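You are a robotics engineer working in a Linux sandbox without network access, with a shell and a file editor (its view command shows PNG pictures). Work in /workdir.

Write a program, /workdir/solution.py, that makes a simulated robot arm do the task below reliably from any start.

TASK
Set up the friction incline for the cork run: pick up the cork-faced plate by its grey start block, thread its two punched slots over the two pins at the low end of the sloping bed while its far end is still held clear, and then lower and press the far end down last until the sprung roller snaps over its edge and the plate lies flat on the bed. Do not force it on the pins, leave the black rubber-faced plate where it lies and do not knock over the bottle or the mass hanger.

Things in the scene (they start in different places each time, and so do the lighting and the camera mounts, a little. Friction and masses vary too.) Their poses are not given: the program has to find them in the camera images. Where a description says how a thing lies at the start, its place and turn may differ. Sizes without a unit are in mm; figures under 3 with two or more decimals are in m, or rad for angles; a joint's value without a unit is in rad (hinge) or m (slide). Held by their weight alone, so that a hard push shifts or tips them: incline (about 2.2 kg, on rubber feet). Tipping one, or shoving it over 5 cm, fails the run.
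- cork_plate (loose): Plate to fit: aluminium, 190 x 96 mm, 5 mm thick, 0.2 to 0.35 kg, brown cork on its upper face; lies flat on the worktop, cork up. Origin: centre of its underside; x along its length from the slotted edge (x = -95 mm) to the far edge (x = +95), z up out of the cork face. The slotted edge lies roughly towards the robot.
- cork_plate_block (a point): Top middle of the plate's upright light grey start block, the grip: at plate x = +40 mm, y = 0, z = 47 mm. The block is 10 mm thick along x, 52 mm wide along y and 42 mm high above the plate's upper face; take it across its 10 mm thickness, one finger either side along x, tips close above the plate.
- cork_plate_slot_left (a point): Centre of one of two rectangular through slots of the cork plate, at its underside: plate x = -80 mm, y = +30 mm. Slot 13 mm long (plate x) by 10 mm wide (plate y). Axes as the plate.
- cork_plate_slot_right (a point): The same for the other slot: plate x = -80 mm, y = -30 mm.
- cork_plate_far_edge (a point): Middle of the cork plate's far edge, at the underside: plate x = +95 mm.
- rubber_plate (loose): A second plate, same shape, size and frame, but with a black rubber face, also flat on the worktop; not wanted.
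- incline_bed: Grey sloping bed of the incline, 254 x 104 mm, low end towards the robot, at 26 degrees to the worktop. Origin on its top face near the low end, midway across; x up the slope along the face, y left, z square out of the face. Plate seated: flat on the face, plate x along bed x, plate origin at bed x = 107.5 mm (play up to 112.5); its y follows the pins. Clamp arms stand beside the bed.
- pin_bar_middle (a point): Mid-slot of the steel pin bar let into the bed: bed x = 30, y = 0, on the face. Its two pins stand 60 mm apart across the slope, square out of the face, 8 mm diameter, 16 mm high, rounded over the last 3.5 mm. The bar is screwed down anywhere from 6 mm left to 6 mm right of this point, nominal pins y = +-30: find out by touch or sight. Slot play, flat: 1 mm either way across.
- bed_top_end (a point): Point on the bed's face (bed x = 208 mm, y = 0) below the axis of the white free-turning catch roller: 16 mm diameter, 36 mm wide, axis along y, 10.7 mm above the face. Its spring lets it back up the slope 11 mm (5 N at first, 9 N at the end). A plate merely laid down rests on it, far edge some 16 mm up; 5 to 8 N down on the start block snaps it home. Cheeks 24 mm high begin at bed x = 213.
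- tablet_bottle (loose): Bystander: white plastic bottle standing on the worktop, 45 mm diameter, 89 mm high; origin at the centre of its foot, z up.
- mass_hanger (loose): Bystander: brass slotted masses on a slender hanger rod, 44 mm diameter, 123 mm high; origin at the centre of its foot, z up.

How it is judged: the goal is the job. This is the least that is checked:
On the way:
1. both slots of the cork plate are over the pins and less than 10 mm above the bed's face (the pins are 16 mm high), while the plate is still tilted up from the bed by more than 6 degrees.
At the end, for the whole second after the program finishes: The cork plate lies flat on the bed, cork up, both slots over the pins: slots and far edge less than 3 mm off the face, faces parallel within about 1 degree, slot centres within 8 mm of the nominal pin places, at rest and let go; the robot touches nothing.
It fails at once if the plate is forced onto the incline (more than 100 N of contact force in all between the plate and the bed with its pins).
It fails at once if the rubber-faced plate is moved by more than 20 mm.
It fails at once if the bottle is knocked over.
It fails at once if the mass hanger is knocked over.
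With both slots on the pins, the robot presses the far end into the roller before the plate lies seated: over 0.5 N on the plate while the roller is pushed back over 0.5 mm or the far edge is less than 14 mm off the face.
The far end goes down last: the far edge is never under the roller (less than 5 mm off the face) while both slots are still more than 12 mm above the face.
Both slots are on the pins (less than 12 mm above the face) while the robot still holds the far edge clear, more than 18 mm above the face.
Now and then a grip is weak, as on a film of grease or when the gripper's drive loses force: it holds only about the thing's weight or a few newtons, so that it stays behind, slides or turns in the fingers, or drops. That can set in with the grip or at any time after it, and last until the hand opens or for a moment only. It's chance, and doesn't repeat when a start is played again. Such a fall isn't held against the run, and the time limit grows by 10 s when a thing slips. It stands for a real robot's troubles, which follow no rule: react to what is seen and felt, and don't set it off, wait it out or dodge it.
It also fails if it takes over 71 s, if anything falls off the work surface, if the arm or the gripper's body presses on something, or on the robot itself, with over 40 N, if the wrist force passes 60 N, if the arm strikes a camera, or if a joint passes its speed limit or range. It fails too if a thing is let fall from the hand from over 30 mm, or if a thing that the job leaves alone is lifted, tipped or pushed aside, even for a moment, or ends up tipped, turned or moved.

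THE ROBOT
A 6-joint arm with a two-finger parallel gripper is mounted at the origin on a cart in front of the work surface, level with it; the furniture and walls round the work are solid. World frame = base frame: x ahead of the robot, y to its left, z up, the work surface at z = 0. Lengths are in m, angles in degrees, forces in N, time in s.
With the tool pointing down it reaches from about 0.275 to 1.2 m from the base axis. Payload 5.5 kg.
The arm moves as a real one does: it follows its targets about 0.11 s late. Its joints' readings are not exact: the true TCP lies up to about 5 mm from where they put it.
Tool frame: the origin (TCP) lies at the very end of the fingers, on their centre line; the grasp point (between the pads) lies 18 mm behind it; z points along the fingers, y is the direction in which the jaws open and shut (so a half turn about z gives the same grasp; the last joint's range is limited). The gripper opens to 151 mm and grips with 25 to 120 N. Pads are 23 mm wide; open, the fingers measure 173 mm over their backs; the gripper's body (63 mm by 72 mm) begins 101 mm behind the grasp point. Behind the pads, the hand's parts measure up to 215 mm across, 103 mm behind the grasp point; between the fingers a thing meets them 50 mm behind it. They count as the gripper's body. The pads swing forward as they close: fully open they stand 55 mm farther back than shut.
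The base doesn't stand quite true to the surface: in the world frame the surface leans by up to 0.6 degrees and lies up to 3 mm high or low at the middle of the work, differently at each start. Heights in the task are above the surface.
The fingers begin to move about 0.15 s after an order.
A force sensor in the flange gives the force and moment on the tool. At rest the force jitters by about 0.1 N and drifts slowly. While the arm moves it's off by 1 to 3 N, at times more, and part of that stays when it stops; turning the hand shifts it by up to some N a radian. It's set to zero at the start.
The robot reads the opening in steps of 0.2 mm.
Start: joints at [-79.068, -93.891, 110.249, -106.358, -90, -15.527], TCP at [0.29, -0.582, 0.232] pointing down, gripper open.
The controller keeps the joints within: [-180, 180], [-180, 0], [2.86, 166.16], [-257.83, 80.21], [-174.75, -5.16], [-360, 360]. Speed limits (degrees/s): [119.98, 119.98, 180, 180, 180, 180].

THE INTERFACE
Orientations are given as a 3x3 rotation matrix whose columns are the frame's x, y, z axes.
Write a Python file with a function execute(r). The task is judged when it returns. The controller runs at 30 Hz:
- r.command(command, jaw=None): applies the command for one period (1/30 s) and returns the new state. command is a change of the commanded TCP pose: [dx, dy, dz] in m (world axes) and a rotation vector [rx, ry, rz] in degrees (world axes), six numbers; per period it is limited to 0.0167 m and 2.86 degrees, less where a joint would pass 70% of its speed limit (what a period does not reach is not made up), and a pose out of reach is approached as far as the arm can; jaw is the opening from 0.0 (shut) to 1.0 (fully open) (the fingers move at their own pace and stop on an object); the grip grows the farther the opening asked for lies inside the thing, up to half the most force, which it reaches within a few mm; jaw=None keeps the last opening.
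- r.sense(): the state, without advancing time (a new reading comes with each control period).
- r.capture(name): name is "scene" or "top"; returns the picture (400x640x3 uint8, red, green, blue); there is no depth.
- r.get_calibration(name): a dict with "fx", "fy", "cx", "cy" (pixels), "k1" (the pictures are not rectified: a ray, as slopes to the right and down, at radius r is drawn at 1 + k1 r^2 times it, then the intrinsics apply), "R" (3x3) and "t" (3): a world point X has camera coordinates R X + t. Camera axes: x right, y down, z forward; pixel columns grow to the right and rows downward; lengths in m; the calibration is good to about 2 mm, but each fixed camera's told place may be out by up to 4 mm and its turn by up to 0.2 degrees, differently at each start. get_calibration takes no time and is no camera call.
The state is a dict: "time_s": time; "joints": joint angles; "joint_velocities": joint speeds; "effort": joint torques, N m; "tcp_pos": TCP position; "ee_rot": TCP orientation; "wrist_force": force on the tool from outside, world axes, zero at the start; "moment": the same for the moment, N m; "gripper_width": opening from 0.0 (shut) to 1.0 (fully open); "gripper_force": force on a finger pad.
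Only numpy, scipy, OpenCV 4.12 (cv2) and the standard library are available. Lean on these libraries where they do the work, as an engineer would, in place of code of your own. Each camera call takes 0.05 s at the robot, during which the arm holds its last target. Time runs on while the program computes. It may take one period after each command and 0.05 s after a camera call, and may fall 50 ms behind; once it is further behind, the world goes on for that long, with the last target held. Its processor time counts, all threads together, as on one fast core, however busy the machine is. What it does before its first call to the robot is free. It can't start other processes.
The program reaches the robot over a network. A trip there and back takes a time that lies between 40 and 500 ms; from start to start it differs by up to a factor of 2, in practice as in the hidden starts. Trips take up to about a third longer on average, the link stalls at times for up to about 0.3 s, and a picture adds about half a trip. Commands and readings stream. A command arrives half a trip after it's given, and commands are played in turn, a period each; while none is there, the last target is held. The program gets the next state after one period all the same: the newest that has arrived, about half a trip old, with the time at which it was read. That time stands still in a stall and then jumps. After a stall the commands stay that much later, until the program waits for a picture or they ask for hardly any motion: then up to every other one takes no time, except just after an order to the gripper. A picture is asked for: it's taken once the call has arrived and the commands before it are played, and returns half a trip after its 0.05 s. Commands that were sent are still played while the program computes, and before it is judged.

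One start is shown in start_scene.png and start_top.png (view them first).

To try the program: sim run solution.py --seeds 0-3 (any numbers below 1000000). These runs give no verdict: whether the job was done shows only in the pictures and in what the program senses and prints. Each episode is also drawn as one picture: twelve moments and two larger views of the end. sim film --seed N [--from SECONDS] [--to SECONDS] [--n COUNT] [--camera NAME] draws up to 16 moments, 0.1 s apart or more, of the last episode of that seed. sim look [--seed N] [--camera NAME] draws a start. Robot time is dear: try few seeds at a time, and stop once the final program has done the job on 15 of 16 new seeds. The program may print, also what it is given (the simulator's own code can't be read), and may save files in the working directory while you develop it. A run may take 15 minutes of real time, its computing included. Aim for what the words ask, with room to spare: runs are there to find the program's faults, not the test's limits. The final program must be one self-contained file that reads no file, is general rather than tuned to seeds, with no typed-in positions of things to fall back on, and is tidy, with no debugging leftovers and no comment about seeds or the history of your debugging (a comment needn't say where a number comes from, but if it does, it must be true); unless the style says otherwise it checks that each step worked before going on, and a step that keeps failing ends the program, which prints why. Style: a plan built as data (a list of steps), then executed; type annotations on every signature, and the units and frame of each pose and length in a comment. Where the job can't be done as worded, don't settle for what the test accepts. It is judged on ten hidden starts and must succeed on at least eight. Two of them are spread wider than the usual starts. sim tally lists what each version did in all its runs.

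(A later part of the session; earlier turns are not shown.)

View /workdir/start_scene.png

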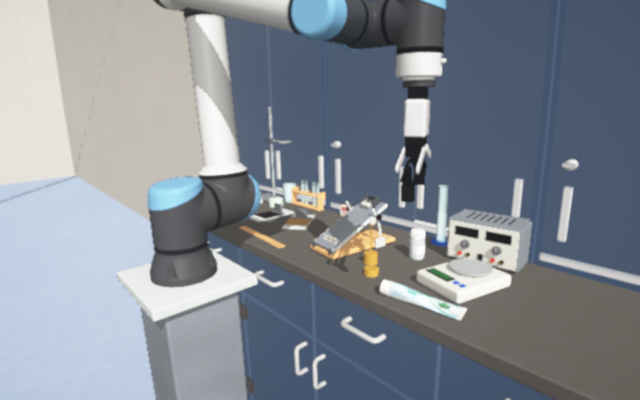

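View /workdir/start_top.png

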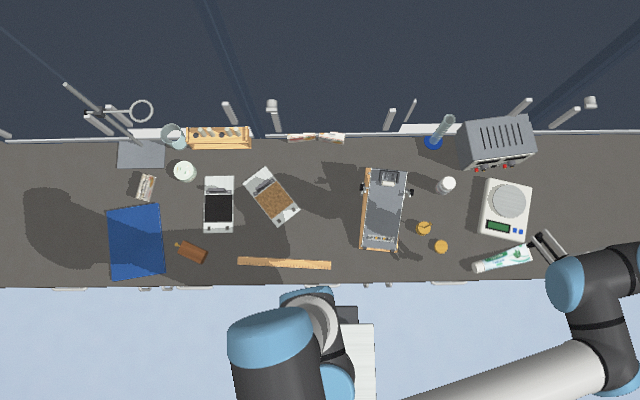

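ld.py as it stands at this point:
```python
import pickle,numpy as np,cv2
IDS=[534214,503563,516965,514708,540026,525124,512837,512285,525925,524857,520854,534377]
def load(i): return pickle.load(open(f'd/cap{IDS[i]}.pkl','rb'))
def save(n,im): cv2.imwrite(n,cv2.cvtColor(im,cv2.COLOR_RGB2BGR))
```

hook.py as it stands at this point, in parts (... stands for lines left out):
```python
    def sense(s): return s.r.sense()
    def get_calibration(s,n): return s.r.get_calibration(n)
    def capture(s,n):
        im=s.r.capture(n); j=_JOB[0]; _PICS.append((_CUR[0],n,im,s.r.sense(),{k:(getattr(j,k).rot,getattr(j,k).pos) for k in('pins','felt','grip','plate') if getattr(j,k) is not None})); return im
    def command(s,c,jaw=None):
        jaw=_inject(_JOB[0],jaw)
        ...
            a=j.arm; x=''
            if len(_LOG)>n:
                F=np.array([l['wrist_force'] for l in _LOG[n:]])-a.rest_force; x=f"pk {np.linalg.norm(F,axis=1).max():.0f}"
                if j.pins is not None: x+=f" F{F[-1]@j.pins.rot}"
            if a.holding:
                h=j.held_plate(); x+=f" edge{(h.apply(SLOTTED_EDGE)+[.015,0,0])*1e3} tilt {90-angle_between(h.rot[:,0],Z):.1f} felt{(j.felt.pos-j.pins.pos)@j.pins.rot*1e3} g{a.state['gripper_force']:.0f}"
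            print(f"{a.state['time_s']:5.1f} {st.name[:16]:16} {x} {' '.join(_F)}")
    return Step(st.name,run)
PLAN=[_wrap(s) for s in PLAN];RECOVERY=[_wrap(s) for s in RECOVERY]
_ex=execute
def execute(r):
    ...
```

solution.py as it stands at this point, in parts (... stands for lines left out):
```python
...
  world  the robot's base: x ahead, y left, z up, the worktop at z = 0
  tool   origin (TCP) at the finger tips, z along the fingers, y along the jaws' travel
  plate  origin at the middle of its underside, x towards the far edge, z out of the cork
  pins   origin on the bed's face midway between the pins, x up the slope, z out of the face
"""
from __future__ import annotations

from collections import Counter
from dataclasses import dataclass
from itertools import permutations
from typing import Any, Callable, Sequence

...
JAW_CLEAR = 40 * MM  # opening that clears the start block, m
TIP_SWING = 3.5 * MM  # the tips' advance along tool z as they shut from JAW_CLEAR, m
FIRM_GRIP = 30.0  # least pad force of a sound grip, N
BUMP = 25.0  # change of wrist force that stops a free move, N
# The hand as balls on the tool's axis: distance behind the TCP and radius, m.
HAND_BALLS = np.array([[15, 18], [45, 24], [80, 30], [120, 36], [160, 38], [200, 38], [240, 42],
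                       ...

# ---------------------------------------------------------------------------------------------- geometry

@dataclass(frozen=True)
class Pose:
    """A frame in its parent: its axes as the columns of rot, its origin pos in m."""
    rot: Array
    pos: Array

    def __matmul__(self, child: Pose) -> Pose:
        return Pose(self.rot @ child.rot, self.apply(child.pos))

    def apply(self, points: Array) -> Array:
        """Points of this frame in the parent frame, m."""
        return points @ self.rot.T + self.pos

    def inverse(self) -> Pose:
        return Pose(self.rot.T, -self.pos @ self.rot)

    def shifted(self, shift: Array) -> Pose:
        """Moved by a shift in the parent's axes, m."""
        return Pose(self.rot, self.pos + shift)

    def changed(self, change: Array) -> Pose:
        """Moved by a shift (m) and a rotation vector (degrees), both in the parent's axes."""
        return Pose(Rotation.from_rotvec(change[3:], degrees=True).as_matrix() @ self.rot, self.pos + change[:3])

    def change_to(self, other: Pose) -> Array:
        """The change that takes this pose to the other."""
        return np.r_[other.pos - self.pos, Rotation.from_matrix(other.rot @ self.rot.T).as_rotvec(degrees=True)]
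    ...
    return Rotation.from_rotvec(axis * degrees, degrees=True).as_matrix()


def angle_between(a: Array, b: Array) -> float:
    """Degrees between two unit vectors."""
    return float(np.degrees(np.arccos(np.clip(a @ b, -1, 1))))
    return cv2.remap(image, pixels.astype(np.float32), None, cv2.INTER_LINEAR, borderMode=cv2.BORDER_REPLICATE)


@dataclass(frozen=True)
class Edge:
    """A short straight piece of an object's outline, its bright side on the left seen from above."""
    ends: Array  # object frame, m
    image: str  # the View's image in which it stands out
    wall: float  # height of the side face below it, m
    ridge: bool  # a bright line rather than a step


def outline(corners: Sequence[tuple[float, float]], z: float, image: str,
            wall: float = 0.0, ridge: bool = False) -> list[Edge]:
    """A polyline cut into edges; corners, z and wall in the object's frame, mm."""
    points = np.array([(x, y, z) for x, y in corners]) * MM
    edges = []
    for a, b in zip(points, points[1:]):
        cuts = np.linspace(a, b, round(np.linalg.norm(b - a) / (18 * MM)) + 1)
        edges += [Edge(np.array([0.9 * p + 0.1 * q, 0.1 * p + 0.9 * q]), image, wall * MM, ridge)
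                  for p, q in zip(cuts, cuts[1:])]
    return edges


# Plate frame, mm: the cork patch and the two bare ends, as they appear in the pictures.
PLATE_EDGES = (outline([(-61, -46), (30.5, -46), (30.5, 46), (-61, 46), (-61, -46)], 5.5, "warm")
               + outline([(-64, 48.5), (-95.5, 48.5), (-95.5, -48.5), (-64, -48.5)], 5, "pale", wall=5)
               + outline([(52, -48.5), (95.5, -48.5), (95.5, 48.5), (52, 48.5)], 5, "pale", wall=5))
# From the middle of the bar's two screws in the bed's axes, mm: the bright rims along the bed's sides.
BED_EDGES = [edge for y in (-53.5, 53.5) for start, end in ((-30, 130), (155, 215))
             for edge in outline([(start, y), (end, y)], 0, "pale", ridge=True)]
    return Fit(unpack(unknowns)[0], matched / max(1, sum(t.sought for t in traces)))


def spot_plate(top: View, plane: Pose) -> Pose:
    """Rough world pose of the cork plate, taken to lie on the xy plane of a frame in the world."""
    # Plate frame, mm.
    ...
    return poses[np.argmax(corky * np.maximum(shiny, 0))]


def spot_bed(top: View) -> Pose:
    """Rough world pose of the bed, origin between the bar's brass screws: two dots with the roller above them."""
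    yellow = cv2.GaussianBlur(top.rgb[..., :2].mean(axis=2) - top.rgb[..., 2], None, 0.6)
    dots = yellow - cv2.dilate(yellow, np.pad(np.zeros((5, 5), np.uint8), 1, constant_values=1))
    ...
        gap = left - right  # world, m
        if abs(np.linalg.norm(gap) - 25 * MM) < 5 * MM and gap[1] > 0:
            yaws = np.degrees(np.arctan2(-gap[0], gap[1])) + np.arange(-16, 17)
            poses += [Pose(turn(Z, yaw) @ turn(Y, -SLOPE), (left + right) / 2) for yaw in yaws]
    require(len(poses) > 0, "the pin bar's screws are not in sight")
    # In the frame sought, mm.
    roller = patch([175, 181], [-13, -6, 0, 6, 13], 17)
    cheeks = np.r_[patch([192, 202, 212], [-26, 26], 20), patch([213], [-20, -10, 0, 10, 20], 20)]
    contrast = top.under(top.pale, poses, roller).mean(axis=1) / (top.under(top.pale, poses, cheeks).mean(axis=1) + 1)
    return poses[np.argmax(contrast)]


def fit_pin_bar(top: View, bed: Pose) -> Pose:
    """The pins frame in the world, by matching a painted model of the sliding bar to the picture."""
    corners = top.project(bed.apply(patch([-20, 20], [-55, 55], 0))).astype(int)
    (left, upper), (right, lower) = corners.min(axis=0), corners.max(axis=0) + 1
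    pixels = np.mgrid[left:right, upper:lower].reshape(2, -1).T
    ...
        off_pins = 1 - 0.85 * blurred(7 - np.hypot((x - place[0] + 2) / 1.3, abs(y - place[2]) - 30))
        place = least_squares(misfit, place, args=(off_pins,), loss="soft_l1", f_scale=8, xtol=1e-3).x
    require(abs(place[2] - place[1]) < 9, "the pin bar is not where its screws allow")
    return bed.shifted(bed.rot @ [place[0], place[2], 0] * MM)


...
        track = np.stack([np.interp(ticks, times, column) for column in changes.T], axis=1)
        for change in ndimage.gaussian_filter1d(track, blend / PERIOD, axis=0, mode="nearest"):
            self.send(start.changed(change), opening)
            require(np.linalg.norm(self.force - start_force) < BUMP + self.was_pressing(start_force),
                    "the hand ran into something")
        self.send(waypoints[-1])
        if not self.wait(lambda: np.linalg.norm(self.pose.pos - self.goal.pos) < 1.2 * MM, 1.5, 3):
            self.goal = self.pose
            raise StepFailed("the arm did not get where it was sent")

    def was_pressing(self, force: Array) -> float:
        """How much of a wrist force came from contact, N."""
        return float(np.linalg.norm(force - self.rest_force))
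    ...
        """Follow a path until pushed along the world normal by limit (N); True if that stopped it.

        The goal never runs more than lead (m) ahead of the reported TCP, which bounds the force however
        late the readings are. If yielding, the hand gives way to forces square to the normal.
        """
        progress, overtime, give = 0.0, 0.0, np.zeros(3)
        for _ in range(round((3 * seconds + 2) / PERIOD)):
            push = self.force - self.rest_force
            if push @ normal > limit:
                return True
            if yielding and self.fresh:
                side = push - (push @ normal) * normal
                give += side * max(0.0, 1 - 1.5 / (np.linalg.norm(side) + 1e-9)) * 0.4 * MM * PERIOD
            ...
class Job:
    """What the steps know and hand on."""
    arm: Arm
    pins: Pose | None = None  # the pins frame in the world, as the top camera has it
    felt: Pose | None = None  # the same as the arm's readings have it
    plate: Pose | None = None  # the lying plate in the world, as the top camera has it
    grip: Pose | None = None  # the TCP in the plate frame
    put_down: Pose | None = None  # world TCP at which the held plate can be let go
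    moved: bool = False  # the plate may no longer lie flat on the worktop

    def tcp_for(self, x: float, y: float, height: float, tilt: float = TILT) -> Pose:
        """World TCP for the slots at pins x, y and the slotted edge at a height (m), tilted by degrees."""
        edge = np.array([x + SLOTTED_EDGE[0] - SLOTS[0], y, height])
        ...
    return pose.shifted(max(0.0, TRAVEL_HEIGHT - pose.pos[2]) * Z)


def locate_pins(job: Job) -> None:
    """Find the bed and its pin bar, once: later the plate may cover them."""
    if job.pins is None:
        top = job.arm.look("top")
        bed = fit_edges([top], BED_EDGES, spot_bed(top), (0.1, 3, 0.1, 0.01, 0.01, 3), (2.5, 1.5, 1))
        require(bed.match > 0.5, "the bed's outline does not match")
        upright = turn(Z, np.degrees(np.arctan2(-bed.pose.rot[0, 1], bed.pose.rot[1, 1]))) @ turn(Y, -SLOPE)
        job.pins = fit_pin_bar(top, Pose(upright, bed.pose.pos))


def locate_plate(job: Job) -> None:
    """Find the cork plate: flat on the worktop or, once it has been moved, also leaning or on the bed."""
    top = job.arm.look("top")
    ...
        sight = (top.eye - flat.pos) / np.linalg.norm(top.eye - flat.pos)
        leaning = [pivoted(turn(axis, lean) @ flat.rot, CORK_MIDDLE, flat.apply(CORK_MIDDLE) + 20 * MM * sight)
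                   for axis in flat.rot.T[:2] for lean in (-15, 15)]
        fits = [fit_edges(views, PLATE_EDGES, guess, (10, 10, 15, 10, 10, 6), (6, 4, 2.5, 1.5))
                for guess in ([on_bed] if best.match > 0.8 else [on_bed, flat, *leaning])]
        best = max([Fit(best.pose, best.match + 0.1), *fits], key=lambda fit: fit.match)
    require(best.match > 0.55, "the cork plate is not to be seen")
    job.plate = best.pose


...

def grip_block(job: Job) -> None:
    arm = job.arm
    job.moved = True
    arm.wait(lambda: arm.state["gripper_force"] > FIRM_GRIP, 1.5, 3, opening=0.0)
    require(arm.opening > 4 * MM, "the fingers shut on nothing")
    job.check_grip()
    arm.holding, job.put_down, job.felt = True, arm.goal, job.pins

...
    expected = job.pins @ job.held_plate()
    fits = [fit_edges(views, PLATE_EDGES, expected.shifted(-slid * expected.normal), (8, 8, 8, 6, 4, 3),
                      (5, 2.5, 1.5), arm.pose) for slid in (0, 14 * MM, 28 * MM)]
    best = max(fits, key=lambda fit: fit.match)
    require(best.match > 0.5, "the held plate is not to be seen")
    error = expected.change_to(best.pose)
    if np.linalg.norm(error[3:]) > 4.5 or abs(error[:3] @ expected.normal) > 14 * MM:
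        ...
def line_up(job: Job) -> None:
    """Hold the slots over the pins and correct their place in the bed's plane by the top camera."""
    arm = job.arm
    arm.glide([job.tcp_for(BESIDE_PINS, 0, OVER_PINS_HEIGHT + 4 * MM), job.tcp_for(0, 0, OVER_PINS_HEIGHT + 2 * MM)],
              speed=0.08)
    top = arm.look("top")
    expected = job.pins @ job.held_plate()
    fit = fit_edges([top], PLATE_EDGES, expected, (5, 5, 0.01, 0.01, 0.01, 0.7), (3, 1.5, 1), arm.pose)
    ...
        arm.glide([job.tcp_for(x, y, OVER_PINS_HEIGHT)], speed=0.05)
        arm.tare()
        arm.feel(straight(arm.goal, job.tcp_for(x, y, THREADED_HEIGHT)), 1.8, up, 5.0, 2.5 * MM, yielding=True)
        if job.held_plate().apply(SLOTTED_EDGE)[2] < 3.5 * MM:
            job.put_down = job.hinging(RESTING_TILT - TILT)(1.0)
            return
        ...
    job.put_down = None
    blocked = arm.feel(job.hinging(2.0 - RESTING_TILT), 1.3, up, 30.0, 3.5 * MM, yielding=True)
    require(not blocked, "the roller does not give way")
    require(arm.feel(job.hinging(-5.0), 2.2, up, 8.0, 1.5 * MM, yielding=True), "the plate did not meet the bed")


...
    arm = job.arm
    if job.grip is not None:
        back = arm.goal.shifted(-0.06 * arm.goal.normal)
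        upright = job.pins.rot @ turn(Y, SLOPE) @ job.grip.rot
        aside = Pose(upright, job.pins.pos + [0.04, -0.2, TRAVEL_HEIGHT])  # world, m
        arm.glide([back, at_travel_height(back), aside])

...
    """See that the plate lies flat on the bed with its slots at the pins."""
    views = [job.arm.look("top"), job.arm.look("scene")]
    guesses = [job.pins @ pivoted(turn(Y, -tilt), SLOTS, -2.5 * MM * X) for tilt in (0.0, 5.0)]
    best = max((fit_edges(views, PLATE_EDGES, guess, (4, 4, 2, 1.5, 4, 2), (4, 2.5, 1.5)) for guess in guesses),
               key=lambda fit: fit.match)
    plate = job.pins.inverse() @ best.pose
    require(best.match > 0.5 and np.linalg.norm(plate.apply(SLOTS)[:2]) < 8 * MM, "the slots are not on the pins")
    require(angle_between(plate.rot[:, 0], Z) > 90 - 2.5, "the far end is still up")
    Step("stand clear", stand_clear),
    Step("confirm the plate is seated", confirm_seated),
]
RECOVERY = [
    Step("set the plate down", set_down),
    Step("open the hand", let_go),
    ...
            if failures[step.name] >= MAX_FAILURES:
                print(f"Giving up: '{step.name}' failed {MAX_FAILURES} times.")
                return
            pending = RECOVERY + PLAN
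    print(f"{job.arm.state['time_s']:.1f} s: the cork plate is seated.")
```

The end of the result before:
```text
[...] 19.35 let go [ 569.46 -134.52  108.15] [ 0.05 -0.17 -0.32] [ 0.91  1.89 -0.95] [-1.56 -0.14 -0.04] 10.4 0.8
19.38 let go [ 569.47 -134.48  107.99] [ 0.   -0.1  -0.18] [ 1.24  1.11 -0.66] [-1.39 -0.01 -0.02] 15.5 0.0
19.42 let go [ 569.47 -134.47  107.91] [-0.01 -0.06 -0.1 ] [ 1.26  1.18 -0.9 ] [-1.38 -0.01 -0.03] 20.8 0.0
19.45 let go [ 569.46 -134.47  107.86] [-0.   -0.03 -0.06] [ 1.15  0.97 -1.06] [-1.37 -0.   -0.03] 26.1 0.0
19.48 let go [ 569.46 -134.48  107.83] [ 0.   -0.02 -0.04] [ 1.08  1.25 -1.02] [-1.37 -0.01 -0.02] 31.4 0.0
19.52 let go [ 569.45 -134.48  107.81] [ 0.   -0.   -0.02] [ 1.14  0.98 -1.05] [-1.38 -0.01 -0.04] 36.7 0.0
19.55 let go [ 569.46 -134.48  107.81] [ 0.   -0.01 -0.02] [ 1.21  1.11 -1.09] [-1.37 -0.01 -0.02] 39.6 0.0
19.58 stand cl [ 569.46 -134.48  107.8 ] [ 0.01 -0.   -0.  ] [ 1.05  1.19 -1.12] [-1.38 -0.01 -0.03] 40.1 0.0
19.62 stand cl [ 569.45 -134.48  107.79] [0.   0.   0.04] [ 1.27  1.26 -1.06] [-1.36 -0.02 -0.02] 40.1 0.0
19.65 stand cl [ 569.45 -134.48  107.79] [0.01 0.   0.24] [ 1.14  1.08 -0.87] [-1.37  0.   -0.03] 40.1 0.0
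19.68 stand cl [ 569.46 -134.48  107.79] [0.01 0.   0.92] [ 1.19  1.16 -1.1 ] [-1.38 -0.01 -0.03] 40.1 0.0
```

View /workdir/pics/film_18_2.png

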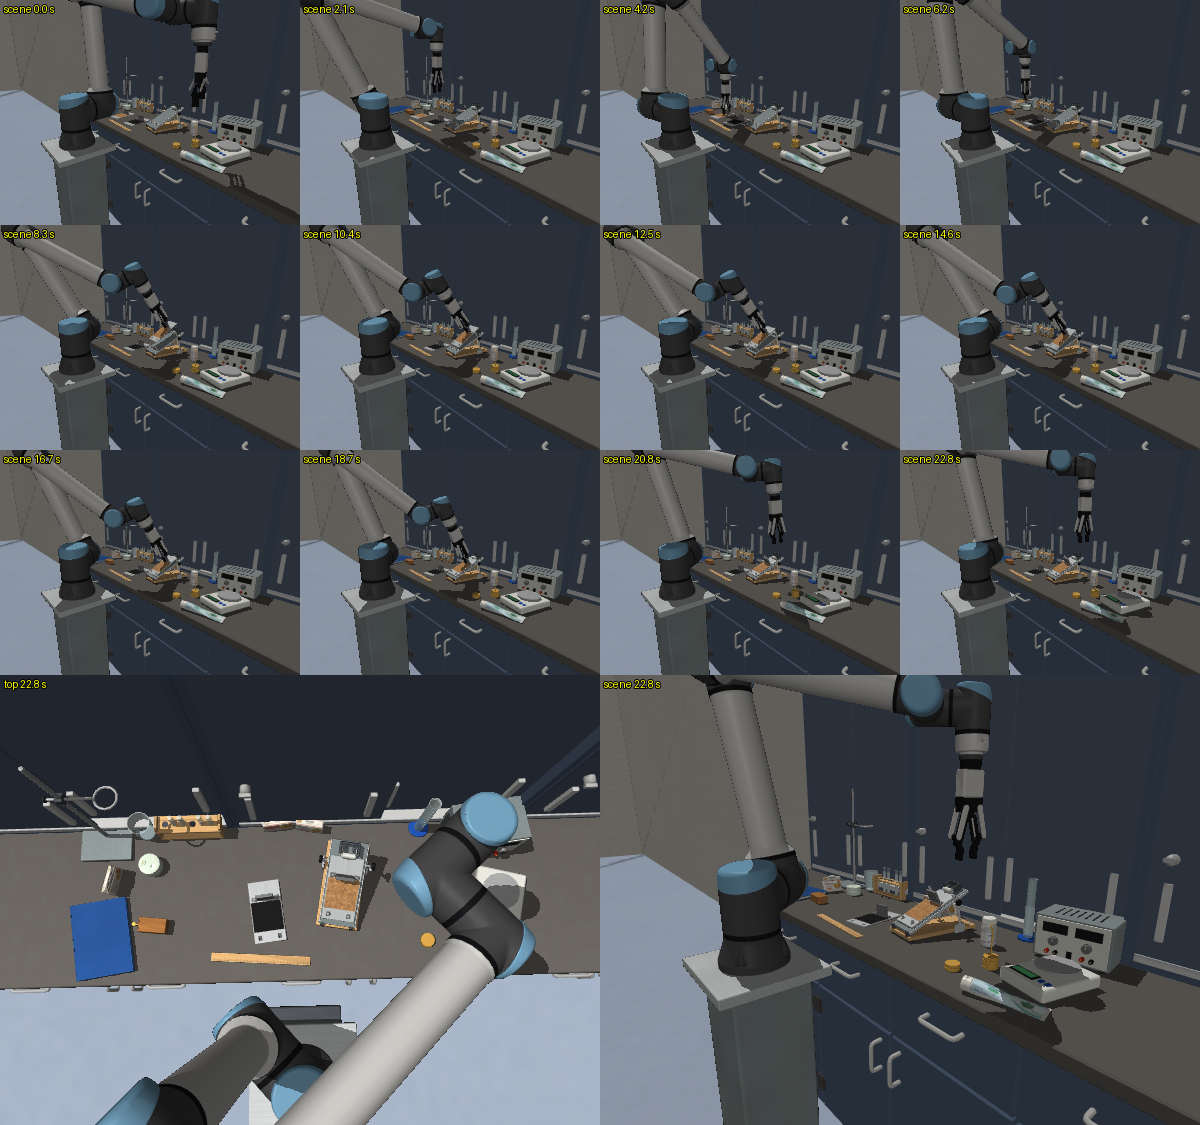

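```bash
cd /workdir; cat > ed.py <<'E'
s=open('solution.py').read()
def rep(a,b):
    global s
    assert s.count(a)==1,(s.count(a),a); s=s.replace(a,b)
def between(a,b,new):
    global s
    i=s.index(a); j=s.index(b,i); s=s[:i]+new+s[j:]
rep('BUMP = 25.0','BUMP = 30.0')
rep('from dataclasses import dataclass\n','from dataclasses import dataclass, replace\n')
rep('''  pins   origin on the bed's face midway between the pins, x up the slope, z out of the face
''','''  pins   origin on the bed's face midway between the pins, x up the slope, z out of the face
  stand  the incline's: origin between the two screws of the pin bar, x level towards the high end, z up
''')
rep('''def angle_between(''','''SLANT = Pose(turn(Y, -SLOPE), np.zeros(3))  # the bed's face in the stand frame


def angle_between(''')
between('# From the middle of the bar','\n\n@dataclass(frozen=True)\nclass Trace','''# Stand frame, listed in mm on the slanted face: the rims along the bed's sides, its two ends.
BED_EDGES = [replace(edge, ends=SLANT.apply(edge.ends)) for edge in (
    outline([(-30, 53.5), (130, 53.5)], 0, "pale", ridge=True)
    + outline([(-30, -53.5), (130, -53.5)], 0, "pale", ridge=True)
    + outline([(155, 53.5), (215, 53.5)], 0, "pale", ridge=True)
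    + outline([(155, -53.5), (215, -53.5)], 0, "pale", ridge=True)
    + outline([(-35.5, -30), (-35.5, 30)], 0, "warm")
    + outline([(218.5, -50), (218.5, -34)], 0, "pale")
    + outline([(218.5, 34), (218.5, 50)], 0, "pale"))]
''')
rep('''def spot_bed(top: View) -> Pose:
    """Rough world pose of the bed, origin between the bar's brass screws: two dots with the roller above them."""''','''def spot_stand(top: View) -> Pose:
    """The stand frame in the world, roughly: two brass dots with the white roller up the slope from them."""''')
rep("Pose(turn(Z, yaw) @ turn(Y, -SLOPE), (left + right) / 2)","Pose(turn(Z, yaw), (left + right) / 2)")
between("    # In the frame sought, mm.","    contrast =",'''    # On the slanted face, mm.
    roller = SLANT.apply(patch([175, 181], [-13, -6, 0, 6, 13], 17))
    cheeks = SLANT.apply(np.r_[patch([192, 202, 212], [-26, 26], 20), patch([213], [-20, -10, 0, 10, 20], 20)])
''')
rep('''def fit_pin_bar(top: View, bed: Pose) -> Pose:
    """The pins frame in the world, by matching a painted model of the sliding bar to the picture."""
''','''def fit_pin_bar(top: View, stand: Pose) -> Pose:
    """The pins frame in the stand frame, by matching a painted model of the sliding bar to the picture."""
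    bed = stand @ SLANT
''')
rep("    return bed.shifted(bed.rot @ [place[0], place[2], 0] * MM)","    return SLANT.shifted(SLANT.apply(np.array([place[0], place[2], 0]) * MM))")
between('''            require(np.linalg.norm(self.force - start_force) < BUMP +''','        self.send(waypoints[-1])','''            require(np.linalg.norm(self.force - start_force) < BUMP, "the hand ran into something")
''')
between('    def was_pressing','    def feel','')
rep('''            if push @ normal > limit:
''','''            if push @ normal > limit:
                self.send(Pose(self.goal.rot, self.pose.pos - self.sag))
''')
rep('''late the readings are. If yielding, the hand gives way to forces square to the normal.''','''late the readings are, and it is taken back on contact. If yielding, the hand gives way to forces
        square to the normal.''')
rep('''    pins: Pose | None = None  # the pins frame in the world, as the top camera has it
    felt: Pose | None = None  # the same as the arm's readings have it
''','''    stand: Pose | None = None  # the stand frame in the world, as the top camera has it
    bar: Pose | None = None  # the pins frame in the stand frame
    felt: Pose | None = None  # the pins frame in the world, as the arm's readings have it
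''')
rep('''    def tcp_for(self''','''    @property
    def pins(self) -> Pose:
        """The pins frame in the world, as the top camera has it."""
        return self.stand @ self.bar

    def tcp_for(self''')
between('def locate_pins','def locate_plate','''def locate_pins(job: Job) -> None:
    """Find the incline, and the first time also the pin bar on it: later the plate may cover the bar."""
    top = job.arm.look("top")
    fit = fit_edges([top], BED_EDGES, job.stand or spot_stand(top), (3, 3, 0.01, 0.01, 0.01, 3), (2.5, 1.5, 1))
    require(fit.match > 0.45, "the bed's outline does not match")
    job.bar = job.bar or fit_pin_bar(top, fit.pose)
    job.stand = fit.pose


''')
between('''        fits = [fit_edges(views, PLATE_EDGES, guess, (10, 10, 15''','''    job.plate = best.pose''','''        fits = [fit_edges(views, PLATE_EDGES, guess, (10, 10, 8, 8, 8, 6), (6, 4, 2.5, 1.5))
                for guess in ([on_bed] if best.match > 0.8 else [on_bed, flat, *leaning])]
        best = best_fit([best, *fits])
    require(best.match > 0.45, "the cork plate is not to be seen")
''')
rep('''def spot_plate(''','''def best_fit(fits: Sequence[Fit]) -> Fit:
    """The first fit, from the likeliest guess, unless another matches clearly better."""
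    best = max(fits, key=lambda fit: fit.match)
    return best if best.match > fits[0].match + 0.08 else fits[0]


def spot_plate(''')
rep("    best = max(fits, key=lambda fit: fit.match)\n    require(best.match > 0.5,","    best = best_fit(fits)\n    require(best.match > 0.5,")
rep('''    job.moved = True
''','''    job.moved = True
    for opening in np.r_[np.linspace(JAW_CLEAR, 14 * MM, 6), np.linspace(13 * MM, 5 * MM, 14)]:
        arm.send(arm.goal, opening)
''')
between('''    arm.glide([job.tcp_for(BESIDE_PINS, 0, OVER_PINS_HEIGHT + 4''','    top = arm.look','''    arm.glide([job.tcp_for(BESIDE_PINS, 0, OVER_PINS_HEIGHT + 3 * MM)], speed=0.08)
    arm.tare()
    over_pins = job.tcp_for(0, 0, OVER_PINS_HEIGHT + 2 * MM)
    require(not arm.feel(straight(arm.goal, over_pins), 1.2, job.pins.rot[:, 0], 5.0, 5 * MM),
            "the plate hangs low and meets the pins")
''')
rep("apply(SLOTTED_EDGE)[2] < 3.5 * MM","apply(SLOTTED_EDGE)[2] < 6.5 * MM")
rep('''arm.feel(job.hinging(-5.0), 2.2, up, 8.0, 1.5 * MM, yielding=True)''','''arm.feel(job.hinging(-5.0), 3.5, up, 5.0, 1.0 * MM, yielding=True)''')
rep('''        upright = job.pins.rot @ turn(Y, SLOPE) @ job.grip.rot
        aside = Pose(upright, job.pins.pos + [0.04, -0.2, TRAVEL_HEIGHT])  # world, m''','''        aside = Pose(job.stand.rot @ job.grip.rot, job.stand.pos + [0.02, -0.24, TRAVEL_HEIGHT])  # world, m''')
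between('''    best = max((fit_edges(views, PLATE_EDGES, guess, (4, 4''','    plate = job.pins.inv','''    best = max((fit_edges(views, PLATE_EDGES, guess, (4, 4, 2, 1.5, 4, 2), (4, 2.5, 1.5)) for guess in guesses),
               key=lambda fit: fit.match)
''')
between('@dataclass(frozen=True)\nclass Step:','RECOVERY = [','''@dataclass(frozen=True)
class Step:
    name: str
    run: Callable[[Job], None]  # raises StepFailed unless it worked
    maybe_seated: bool = False  # the plate may be home even if this step fails: look before starting over


CONFIRM = Step("confirm the plate is seated", confirm_seated)
PLAN = [
    Step("locate the pins", locate_pins),
    Step("locate the cork plate", locate_plate),
    Step("straddle the start block", straddle_block),
    Step("grip the start block", grip_block),
    Step("carry the plate to the bed", carry_to_bed),
    Step("inspect the grip", inspect_grip),
    Step("touch the bed", touch_bed),
    Step("line the slots up", line_up),
    Step("thread the slots", thread_slots),
    Step("lower the far end", lower_far_end),
    Step("press the far end home", press_home, maybe_seated=True),
    Step("let go", let_go, maybe_seated=True),
    Step("stand clear", stand_clear, maybe_seated=True),
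    CONFIRM,
]
''')
rep("pending = RECOVERY + PLAN","pending = RECOVERY + ([CONFIRM] if step.maybe_seated else PLAN)")
open('solution.py','w').write(s)
h=open('hook.py').read()
h=h.replace("for k in('pins','felt','grip','plate')","for k in('stand','bar','felt','grip','plate')").replace("if j.pins is not None","if j.stand is not None").replace("return Step(st.name,run)","return replace(st,run=run)").replace("RECOVERY=[_wrap(s) for s in RECOVERY]","RECOVERY=[_wrap(s) for s in RECOVERY];CONFIRM=PLAN[-1]")
open('hook.py','w').write(h)
E
python3 ed.py; cat > t4.py <<'E'
from ld import *
from solution import *
np.set_printoptions(suppress=True,precision=2)
for i in range(12):
    d=load(i); top=View(d['top'][0],d['top_cal']); g=spot_stand(top)
    f=fit_edges([top],BED_EDGES,g,(3,3,.01,.01,.01,3),(2.5,1.5,1)); b=fit_pin_bar(top,f.pose)
    print(i,round(f.match,2),g.change_to(f.pose)*[1e3,1e3,1e3,1,1,1],b.pos*1e3)
E
python3 t4.py; cat solution.py hook.py > dev.py; sim run dev.py --seeds 4-11 | grep -v -e drawn -e 'let go' -e 'stand cl' -e printed
```

```text
0 1.0 [-0.94  1.17  0.    0.    0.   -1.38] [0.33 3.14 0.16]
1 1.0 [-0.78  1.24 -0.    0.    0.   -1.68] [ 0.09 -2.37  0.04]
2 1.0 [-0.74  0.31 -0.   -0.   -0.    1.5 ] [0.24 0.84 0.12]
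3 0.86 [-0.95 -0.14 -0.    0.   -0.   -1.03] [-0.06 -5.72 -0.03]
4 1.0 [-0.91  1.62 -0.    0.   -0.   -1.62] [0.31 1.09 0.15]
5 0.97 [ 0.33 -0.28 -0.    0.   -0.   -1.16] [ 0.   -5.85  0.  ]
6 1.0 [-0.14  1.08 -0.   -0.   -0.   -0.96] [0.28 5.73 0.14]
7 1.0 [-0.29  1.33 -0.    0.   -0.   -1.19] [ 0.14 -2.24  0.07]
8 1.0 [-0.27  1.87 -0.    0.   -0.   -0.95] [-0.06  3.97 -0.03]
9 0.93 [-0.77 -0.16 -0.    0.   -0.   -1.2 ] [0.66 2.25 0.32]
10 1.0 [-1.54  1.73 -0.    0.   -0.   -1.2 ] [ 0.29 -4.55  0.14]
11 1.0 [ 0.09  1.23 -0.   -0.   -0.   -1.63] [-0.02 -5.28 -0.01]
seed 4: ran (24.34 s, 0.17 s of it while the program computed)
  peaks (forces smoothed over 0.04 s; joint_speed as a share of its limit): {'wrist_N': 25.52, 'joint_speed': 0.46}
    id 540026
      0.0 locate the pins   [1.00 [-1.15  1.46 -0.  ] [ 0.   -0.   -1.62]]
      0.0 locate the cork   [1.00 [ 0.69 -0.39 -0.  ] [ 0.    0.   -1.25]]
      4.9 straddle the sta pk 26 F[ 0.28  0.22 -0.03] 
      5.7 grip the start b pk 12 F[ 1.47 -0.11 11.64] edge[-75.53 253.46  -7.05] tilt -23.3 felt[0. 0. 0.] g49 
      8.3 carry the plate  pk 14 F[-4.26  2.01 -4.74] edge[26.02  0.41 45.2 ] tilt 9.7 felt[0. 0. 0.] g60 
      8.3 inspect the grip  edge[21.31 -1.25 44.64] tilt 9.7 felt[4.71 1.66 0.55] g60 [0.88 [-4.73 -1.66  0.25] [ 0.04 -0.02  0.25]] [0.93 [-6.24 -2.11 11.4 ] [-0.1  -0.03  0.17]] [0.38 [ 8.86 -5.95  2.64] [-3.11 -4.07  0.03]]
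     11.0 touch the bed    pk 4 F[0.65 1.03 3.51] edge[26.83  0.06 -1.  ] tilt 10.0 felt[4.71 1.66 1.22] g60 
     13.3 line the slots u pk 7 F[-0.16  0.2   0.52] edge[-0.61  0.24 20.73] tilt 10.0 felt[5.21 1.64 1.31] g60 [0.78 [-0.51  0.05  0.  ] [0.   0.   0.03]]
     16.1 thread the slots pk 1 F[-0.56 -0.18  0.66] edge[0.13 0.22 0.79] tilt 10.0 felt[5.21 1.64 1.31] g60 
     17.3 lower the far en pk 4 F[ 3.44 -0.28  2.51] edge[-1.55 -0.08  0.8 ] tilt 6.5 felt[5.21 1.64 1.31] g60 
     20.6 press the far en pk 14 F[-2.41  1.86 13.78] edge[-1.23 -0.07  0.72] tilt -0.2 felt[5.21 1.64 1.31] g62 
     22.6 confirm the plat  [0.76 [ 0.3  -0.18 -0.47] [0.46 0.84 0.08]] [0.72 [ 2.13  0.68 -1.82] [0.58 5.52 0.29]]
    22.6 s: the cork plate is seated.
seed 5: ran (24.48 s, 0.16 s of it while the program computed)
  peaks (forces smoothed over 0.04 s; joint_speed as a share of its limit): {'wrist_N': 18.31, 'joint_speed': 0.44}
    id 525124
      0.0 locate the pins   [0.97 [ 0.35 -0.26 -0.  ] [ 0.   -0.   -1.16]]
      0.0 locate the cork   [1.00 [ 0.29  0.24 -0.  ] [-0.    0.    0.24]]
      4.9 straddle the sta pk 22 F[-0.12  0.22 -0.06] 
      5.7 grip the start b pk 8 F[ 2.04 -0.29  7.79] edge[-20.13 273.44 -37.51] tilt -25.1 felt[0. 0. 0.] g57 
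      8.1 carry the plate  pk 8 F[-6.31  0.32 -1.49] edge[26.06  0.37 44.95] tilt 9.8 felt[0. 0. 0.] g60 
      8.1 inspect the grip  edge[23.41  2.21 40.13] tilt 9.8 felt[ 2.65 -1.84  4.82] g60 [0.91 [-3.43  1.83 -4.3 ] [ 0.52 -0.27  0.22]] [0.91 [-4.4   1.56  7.26] [ 0.45 -0.23  0.2 ]] [0.67 [-5.95  0.94 16.71] [-1.31 -1.09  0.29]]
     11.4 touch the bed    pk 5 F[0.34 0.39 4.6 ] edge[26.82  0.05 -1.  ] tilt 10.0 felt[ 2.65 -1.84 -3.11] g60 
     13.8 line the slots u pk 8 F[ 0.31 -0.26 -0.02] edge[-0.15  0.79 20.82] tilt 10.0 felt[ 2.55 -2.38 -3.13] g60 [0.82 [ 0.1   0.88 -0.  ] [-0.   -0.    0.24]]
     16.7 thread the slots pk 2 F[0.38 0.28 1.43] edge[0.15 0.2  0.73] tilt 10.0 felt[ 2.55 -2.38 -3.13] g60 
     17.7 lower the far en pk 2 F[ 0.74 -0.07  1.41] edge[-2.25  0.12  0.6 ] tilt 6.5 felt[ 2.55 -2.38 -3.13] g60 
     20.8 press the far en pk 11 F[-2.04  1.21 10.37] edge[-3.44  0.1   0.61] tilt 0.1 felt[ 2.55 -2.38 -3.13] g62 
     22.8 confirm the plat  [0.72 [-0.81  0.26 -1.36] [ 1.56 -0.39 -0.14]] [0.70 [ 0.75  0.99 -2.63] [ 1.76  4.31 -0.15]]
    22.8 s: the cork plate is seated.
seed 6: ran (25.91 s, 0.15 s of it while the program computed)
  peaks (forces smoothed over 0.04 s; joint_speed as a share of its limit): {'wrist_N': 18.91, 'joint_speed': 0.44}
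    id 512837
      0.0 locate the pins   [1.00 [-0.17  1.07 -0.  ] [-0.   -0.   -0.96]]
      0.0 locate the cork   [1.00 [ 0.85  0.64 -0.  ] [-0.    0.    0.61]]
      5.2 straddle the sta pk 22 F[-0.17  0.04 -0.2 ] 
      6.0 grip the start b pk 9 F[ 1.59 -0.33  8.54] edge[ 87.81 463.61 -87.52] tilt -25.3 felt[0. 0. 0.] g57 
      9.0 carry the plate  pk 9 F[-0.72  1.57 -0.17] edge[26.19  0.48 45.32] tilt 9.7 felt[0. 0. 0.] g60 
      9.0 inspect the grip  edge[29.27  0.33 44.96] tilt 9.7 felt[-3.08  0.15  0.36] g60 [0.93 [ 2.97 -0.14 -0.87] [ 0.08 -0.17  0.27]] [0.93 [ 1.9  -0.54 11.04] [-0.02 -0.11  0.23]] [0.41 [-9.28 -4.66  4.03] [-1.49  2.7  -0.68]]
     11.5 touch the bed    pk 3 F[0.95 0.39 3.22] edge[26.81  0.11 -1.  ] tilt 10.0 felt[-3.08  0.15  4.38] g60 
     14.0 line the slots u pk 6 F[-0.25  0.18 -0.44] edge[-1.   -0.43 20.61] tilt 10.0 felt[-2.15  0.85  4.55] g60 [0.88 [-0.94 -0.81 -0.  ] [-0.   -0.   -0.07]]
     16.9 thread the slots pk 1 F[0.01 0.15 0.11] edge[0.2  0.28 0.67] tilt 10.0 felt[-2.15  0.85  4.55] g60 
     18.1 lower the far en pk 2 F[ 2.12 -0.12  0.41] edge[-1.92  0.09  0.64] tilt 6.5 felt[-2.15  0.85  4.55] g60 
     22.0 press the far en pk 11 F[-1.89  2.4  10.34] edge[-1.57 -0.15  0.78] tilt -0.6 felt[-2.15  0.85  4.55] g62 
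     24.1 confirm the plat  [0.79 [ 0.77  0.1  -0.01] [ 0.01  1.73 -0.15]] [0.80 [ 2.81  1.02 -1.85] [ 0.26  6.45 -0.08]]
    24.1 s: the cork plate is seated.
seed 7: ran (24.44 s, 0.16 s of it while the program computed)
  peaks (forces smoothed over 0.04 s; joint_speed as a share of its limit): {'wrist_N': 16.46, 'joint_speed': 0.44}
    id 512285
      0.0 locate the pins   [1.00 [-0.43  1.29 -0.  ] [ 0.   -0.   -1.19]]
      0.0 locate the cork   [1.00 [ 0.21  0.69 -0.  ] [-0.   -0.   -0.75]]
      4.8 straddle the sta pk 18 F[-0.05  0.02  0.74] 
      5.6 grip the start b pk 13 F[ 1.8  -0.72 12.44] edge[ 13.25 386.73 -49.01] tilt -25.9 felt[0. 0. 0.] g54 
      8.4 carry the plate  pk 9 F[-3.06  0.38 -0.53] edge[26.08  0.34 45.1 ] tilt 9.8 felt[0. 0. 0.] g65 
      8.4 inspect the grip  edge[27.41  0.79 36.89] tilt 9.8 felt[-1.33 -0.45  8.21] g65 [0.93 [-0.09  0.45 -8.31] [ 3.25 -0.79  0.07]] [0.93 [-1.13  0.19  3.07] [ 3.15 -0.76  0.03]] [0.93 [-2.11 -0.04 14.65] [ 3.08 -0.73 -0.  ]]
     11.3 touch the bed    pk 4 F[ 0.77 -0.14  3.72] edge[26.87  0.02 -1.  ] tilt 10.0 felt[-1.33 -0.45  5.2 ] g66 
     13.8 line the slots u pk 7 F[ 0.08 -0.04  0.4 ] edge[ 0.26 -0.35 20.83] tilt 10.0 felt[-1.68  0.13  5.14] g65 [0.95 [ 0.36  0.04 -0.  ] [-0.   -0.    0.44]]
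     16.7 thread the slots pk 1 F[0.28 0.4  1.3 ] edge[0.19 0.17 0.71] tilt 10.0 felt[-1.68  0.13  5.14] g65 
     17.7 lower the far en pk 2 F[0.5  0.08 1.22] edge[-2.18  0.1   0.61] tilt 6.5 felt[-1.68  0.13  5.14] g65 
     20.7 press the far en pk 8 F[-1.49  3.12  6.55] edge[-2.46  0.23  0.61] tilt 0.2 felt[-1.68  0.13  5.14] g66 
     22.7 confirm the plat  [0.67 [-0.18  0.81 -0.74] [ 1.73 -0.49 -0.12]] [0.64 [ 1.57  1.24 -2.04] [ 1.56  3.83 -0.39]]
    22.7 s: the cork plate is seated.
seed 8: ran (24.95 s, 0.14 s of it while the program computed)
  peaks (forces smoothed over 0.04 s; joint_speed as a share of its limit): {'wrist_N': 14.64, 'joint_speed': 0.48}
    id 525925
      0.0 locate the pins   [1.00 [ 0.    1.88 -0.  ] [-0.   -0.   -0.95]]
      0.0 locate the cork   [1.00 [ 0.36  0.03 -0.  ] [-0.    0.   -1.14]]
      5.2 straddle the sta pk 17 F[0.19 0.02 0.24] 
      6.0 grip the start b pk 14 F[ 2.02  0.86 13.75] edge[ 125.62  260.82 -108.73] tilt -19.4 felt[0. 0. 0.] g55 
      8.6 carry the plate  pk 10 F[-3.01 -4.38 -6.16] edge[26.25  0.41 45.21] tilt 9.8 felt[0. 0. 0.] g60 
      8.6 inspect the grip  edge[27.7   2.38 44.93] tilt 9.8 felt[-1.45 -1.97  0.27] g60 [0.98 [ 1.38  1.97 -0.52] [ 0.54 -1.    0.19]] [0.98 [ 0.1   1.52 11.05] [ 0.42 -0.88  0.17]] [0.44 [-7.63 -1.24 10.92] [-2.11  0.58 -0.15]]
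     11.3 touch the bed    pk 4 F[0.63 0.5  3.86] edge[26.88  0.03 -1.  ] tilt 10.0 felt[-1.45 -1.97  0.47] g60 
     13.7 line the slots u pk 7 F[0.2  0.47 0.38] edge[-0.54  0.53 20.69] tilt 10.0 felt[-0.98 -2.22  0.55] g60 [0.84 [-0.48 -0.04 -0.  ] [-0.   -0.   -0.21]]
     16.5 thread the slots pk 1 F[-0.12  0.19  1.19] edge[0.23 0.24 0.74] tilt 10.0 felt[-0.98 -2.22  0.55] g60 
     17.8 lower the far en pk 4 F[2.93 0.45 2.55] edge[-1.69  0.    0.72] tilt 6.5 felt[-0.98 -2.22  0.55] g60 
     21.2 press the far en pk 11 F[-0.91  1.49 11.29] edge[-1.36 -0.14  0.74] tilt -0.3 felt[-0.98 -2.22  0.55] g62 
     23.3 confirm the plat  [0.82 [ 0.03  0.42 -0.3 ] [-0.08  0.22  0.17]] [0.82 [ 2.07  1.49 -1.67] [0.46 4.61 0.15]]
    23.3 s: the cork plate is seated.
seed 9: ran (25.28 s, 0.15 s of it while the program computed)
  peaks (forces smoothed over 0.04 s; joint_speed as a share of its limit): {'wrist_N': 24.57, 'joint_speed': 0.53}
    id 524857
      0.0 locate the pins   [0.93 [-0.78 -0.05 -0.  ] [ 0.  -0.  -1.2]]
      0.0 locate the cork   [1.00 [ 0.47 -0.02 -0.  ] [-0.   0.   0.7]]
      5.6 straddle the sta pk 28 F[0.33 0.4  0.36] 
      6.4 grip the start b pk 7 F[ 0.97 -0.36  6.98] edge[-38.77 513.29 -30.62] tilt -25.8 felt[0. 0. 0.] g57 
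      9.6 carry the plate  pk 8 F[-2.23 -0.26 -0.41] edge[26.14  0.43 45.12] tilt 9.8 felt[0. 0. 0.] g60 
      9.6 inspect the grip  edge[32.2   2.98 42.58] tilt 9.8 felt[-6.06 -2.54  2.54] g60 [0.93 [ 5.54  2.55 -3.54] [ 1.81 -0.87 -0.12]] [0.93 [4.46 2.07 7.98] [ 1.47 -0.69 -0.14]] [0.38 [-2.32 -0.74  6.26] [ 0.94  1.12 -0.75]]
     12.3 touch the bed    pk 4 F[1.07 0.14 4.02] edge[26.94 -0.01 -1.  ] tilt 10.0 felt[-6.06 -2.54  1.68] g60 
     14.6 line the slots u pk 6 F[0.45 0.23 0.37] edge[-0.56  0.35 20.76] tilt 10.0 felt[-5.67 -2.66  1.75] g60 [0.92 [-0.39 -0.12 -0.  ] [-0.   -0.   -0.17]]
     17.4 thread the slots pk 2 F[ 0.3  -0.13  1.53] edge[0.27 0.16 0.74] tilt 10.0 felt[-5.67 -2.66  1.75] g60 
     18.6 lower the far en pk 3 F[2.02 0.51 2.02] edge[-1.91  0.03  0.69] tilt 6.5 felt[-5.67 -2.66  1.75] g60 
     21.6 press the far en pk 10 F[-1.33  1.9   9.22] edge[-1.91 -0.07  0.71] tilt -0.0 felt[-5.67 -2.66  1.75] g62 
     23.7 confirm the plat  [0.74 [-0.1   0.12 -0.1 ] [-0.28  0.23 -0.1 ]] [0.70 [ 1.69  1.09 -1.41] [ 0.08  4.84 -0.09]]
    23.7 s: the cork plate is seated.
seed 10: ran (24.74 s, 0.15 s of it while the program computed)
  peaks (forces smoothed over 0.04 s; joint_speed as a share of its limit): {'wrist_N': 19.54, 'joint_speed': 0.47}
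    id 520854
      0.0 locate the pins   [1.00 [-1.76  1.5  -0.  ] [ 0.  -0.  -1.2]]
      0.0 locate the cork   [1.00 [-0.68  0.15 -0.  ] [-0.    0.   -1.97]]
      5.0 straddle the sta pk 23 F[-0.06 -0.06 -0.2 ] 
      5.8 grip the start b pk 8 F[ 1.52 -0.91  8.17] edge[-87.97 410.    -1.8 ] tilt -25.7 felt[0. 0. 0.] g57 
      8.7 carry the plate  pk 9 F[-0.83 -0.15 -4.26] edge[25.88  0.42 45.16] tilt 9.7 felt[0. 0. 0.] g60 
      8.7 inspect the grip  edge[24.81  1.03 43.03] tilt 9.7 felt[ 1.07 -0.61  2.13] g60 [0.98 [-1.42  0.61 -1.92] [ 0.38 -0.52  0.17]] [0.98 [-2.36  0.34  9.76] [ 0.31 -0.47  0.13]] [0.44 [-8.14 -1.2  10.16] [ 0.06  1.18 -0.43]]
     11.5 touch the bed    pk 4 F[0.86 0.42 4.29] edge[26.79  0.06 -1.  ] tilt 10.0 felt[ 1.07 -0.61  0.59] g60 
     14.0 line the slots u pk 8 F[0.09 0.45 0.31] edge[ 0.    0.46 20.84] tilt 10.0 felt[ 0.78 -0.82  0.54] g60 [1.00 [ 0.3   0.32 -0.  ] [-0.   -0.    0.08]]
     16.8 thread the slots pk 2 F[ 0.22 -0.09  1.63] edge[0.09 0.2  0.72] tilt 10.0 felt[ 0.78 -0.82  0.54] g60 
     17.9 lower the far en pk 3 F[ 1.62 -0.32  1.88] edge[-2.06  0.05  0.67] tilt 6.5 felt[ 0.78 -0.82  0.54] g60 
     21.1 press the far en pk 14 F[-2.97  0.89 14.11] edge[-2.08 -0.04  0.74] tilt -0.1 felt[ 0.78 -0.82  0.54] g63 
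     23.1 confirm the plat  [0.71 [-0.4  -0.39 -0.26] [-0.67 -0.1  -0.06]] [0.72 [ 1.37  0.08 -1.36] [-0.46  4.31 -0.08]]
    23.1 s: the cork plate is seated.
seed 11: ran (24.96 s, 0.17 s of it while the program computed)
  peaks (forces smoothed over 0.04 s; joint_speed as a share of its limit): {'wrist_N': 18.38, 'joint_speed': 0.47}
    id 534377
      0.0 locate the pins   [1.00 [-0.13  1.23 -0.  ] [-0.   -0.   -1.63]]
      0.0 locate the cork   [1.00 [-0.3   0.18 -0.  ] [-0.    0.   -0.54]]
      5.3 straddle the sta pk 22 F[-0.    0.16  0.06] 
      6.1 grip the start b pk 10 F[ 1.84 -0.73 10.19] edge[-23.31 433.11 -38.71] tilt -25.4 felt[0. 0. 0.] g57 
      9.1 carry the plate  pk 11 F[-5.39 -0.2  -2.9 ] edge[26.19  0.41 45.25] tilt 9.8 felt[0. 0. 0.] g60 
      9.1 inspect the grip  edge[22.5  -0.03 43.49] tilt 9.8 felt[3.68 0.43 1.76] g60 [0.95 [-3.93 -0.44 -1.11] [-0.42  0.   -0.03]] [0.93 [-4.8  -0.8  11.09] [-0.5   0.06 -0.02]] [0.67 [-6.67 -1.83 21.59] [-2.23 -0.73  0.08]]
     12.2 touch the bed    pk 4 F[0.45 0.17 4.05] edge[26.88  0.02 -1.  ] tilt 10.0 felt[ 3.68  0.43 -3.74] g60 
     14.6 line the slots u pk 6 F[ 0.19 -0.48  0.24] edge[ 0.64  1.21 20.92] tilt 10.0 felt[ 2.91 -0.53 -3.88] g60 [0.96 [ 0.78  1.07 -0.  ] [-0.   -0.    0.08]]
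     17.4 thread the slots pk 1 F[-0.13 -0.4   0.69] edge[0.21 0.21 0.72] tilt 10.0 felt[ 2.91 -0.53 -3.88] g60 
     18.4 lower the far en pk 2 F[ 0.71 -0.23  0.86] edge[-2.16  0.14  0.6 ] tilt 6.5 felt[ 2.91 -0.53 -3.88] g60 
     21.3 press the far en pk 11 F[-0.9   1.45 10.44] edge[-2.07 -0.09  0.72] tilt 0.2 felt[ 2.91 -0.53 -3.88] g62 
     23.3 confirm the plat  [0.82 [-0.27 -0.36 -1.16] [-0.24  0.46  0.13]] [0.82 [ 1.49  0.71 -3.  ] [0.03 5.3  0.11]]
    23.3 s: the cork plate is seated.
8 run
```

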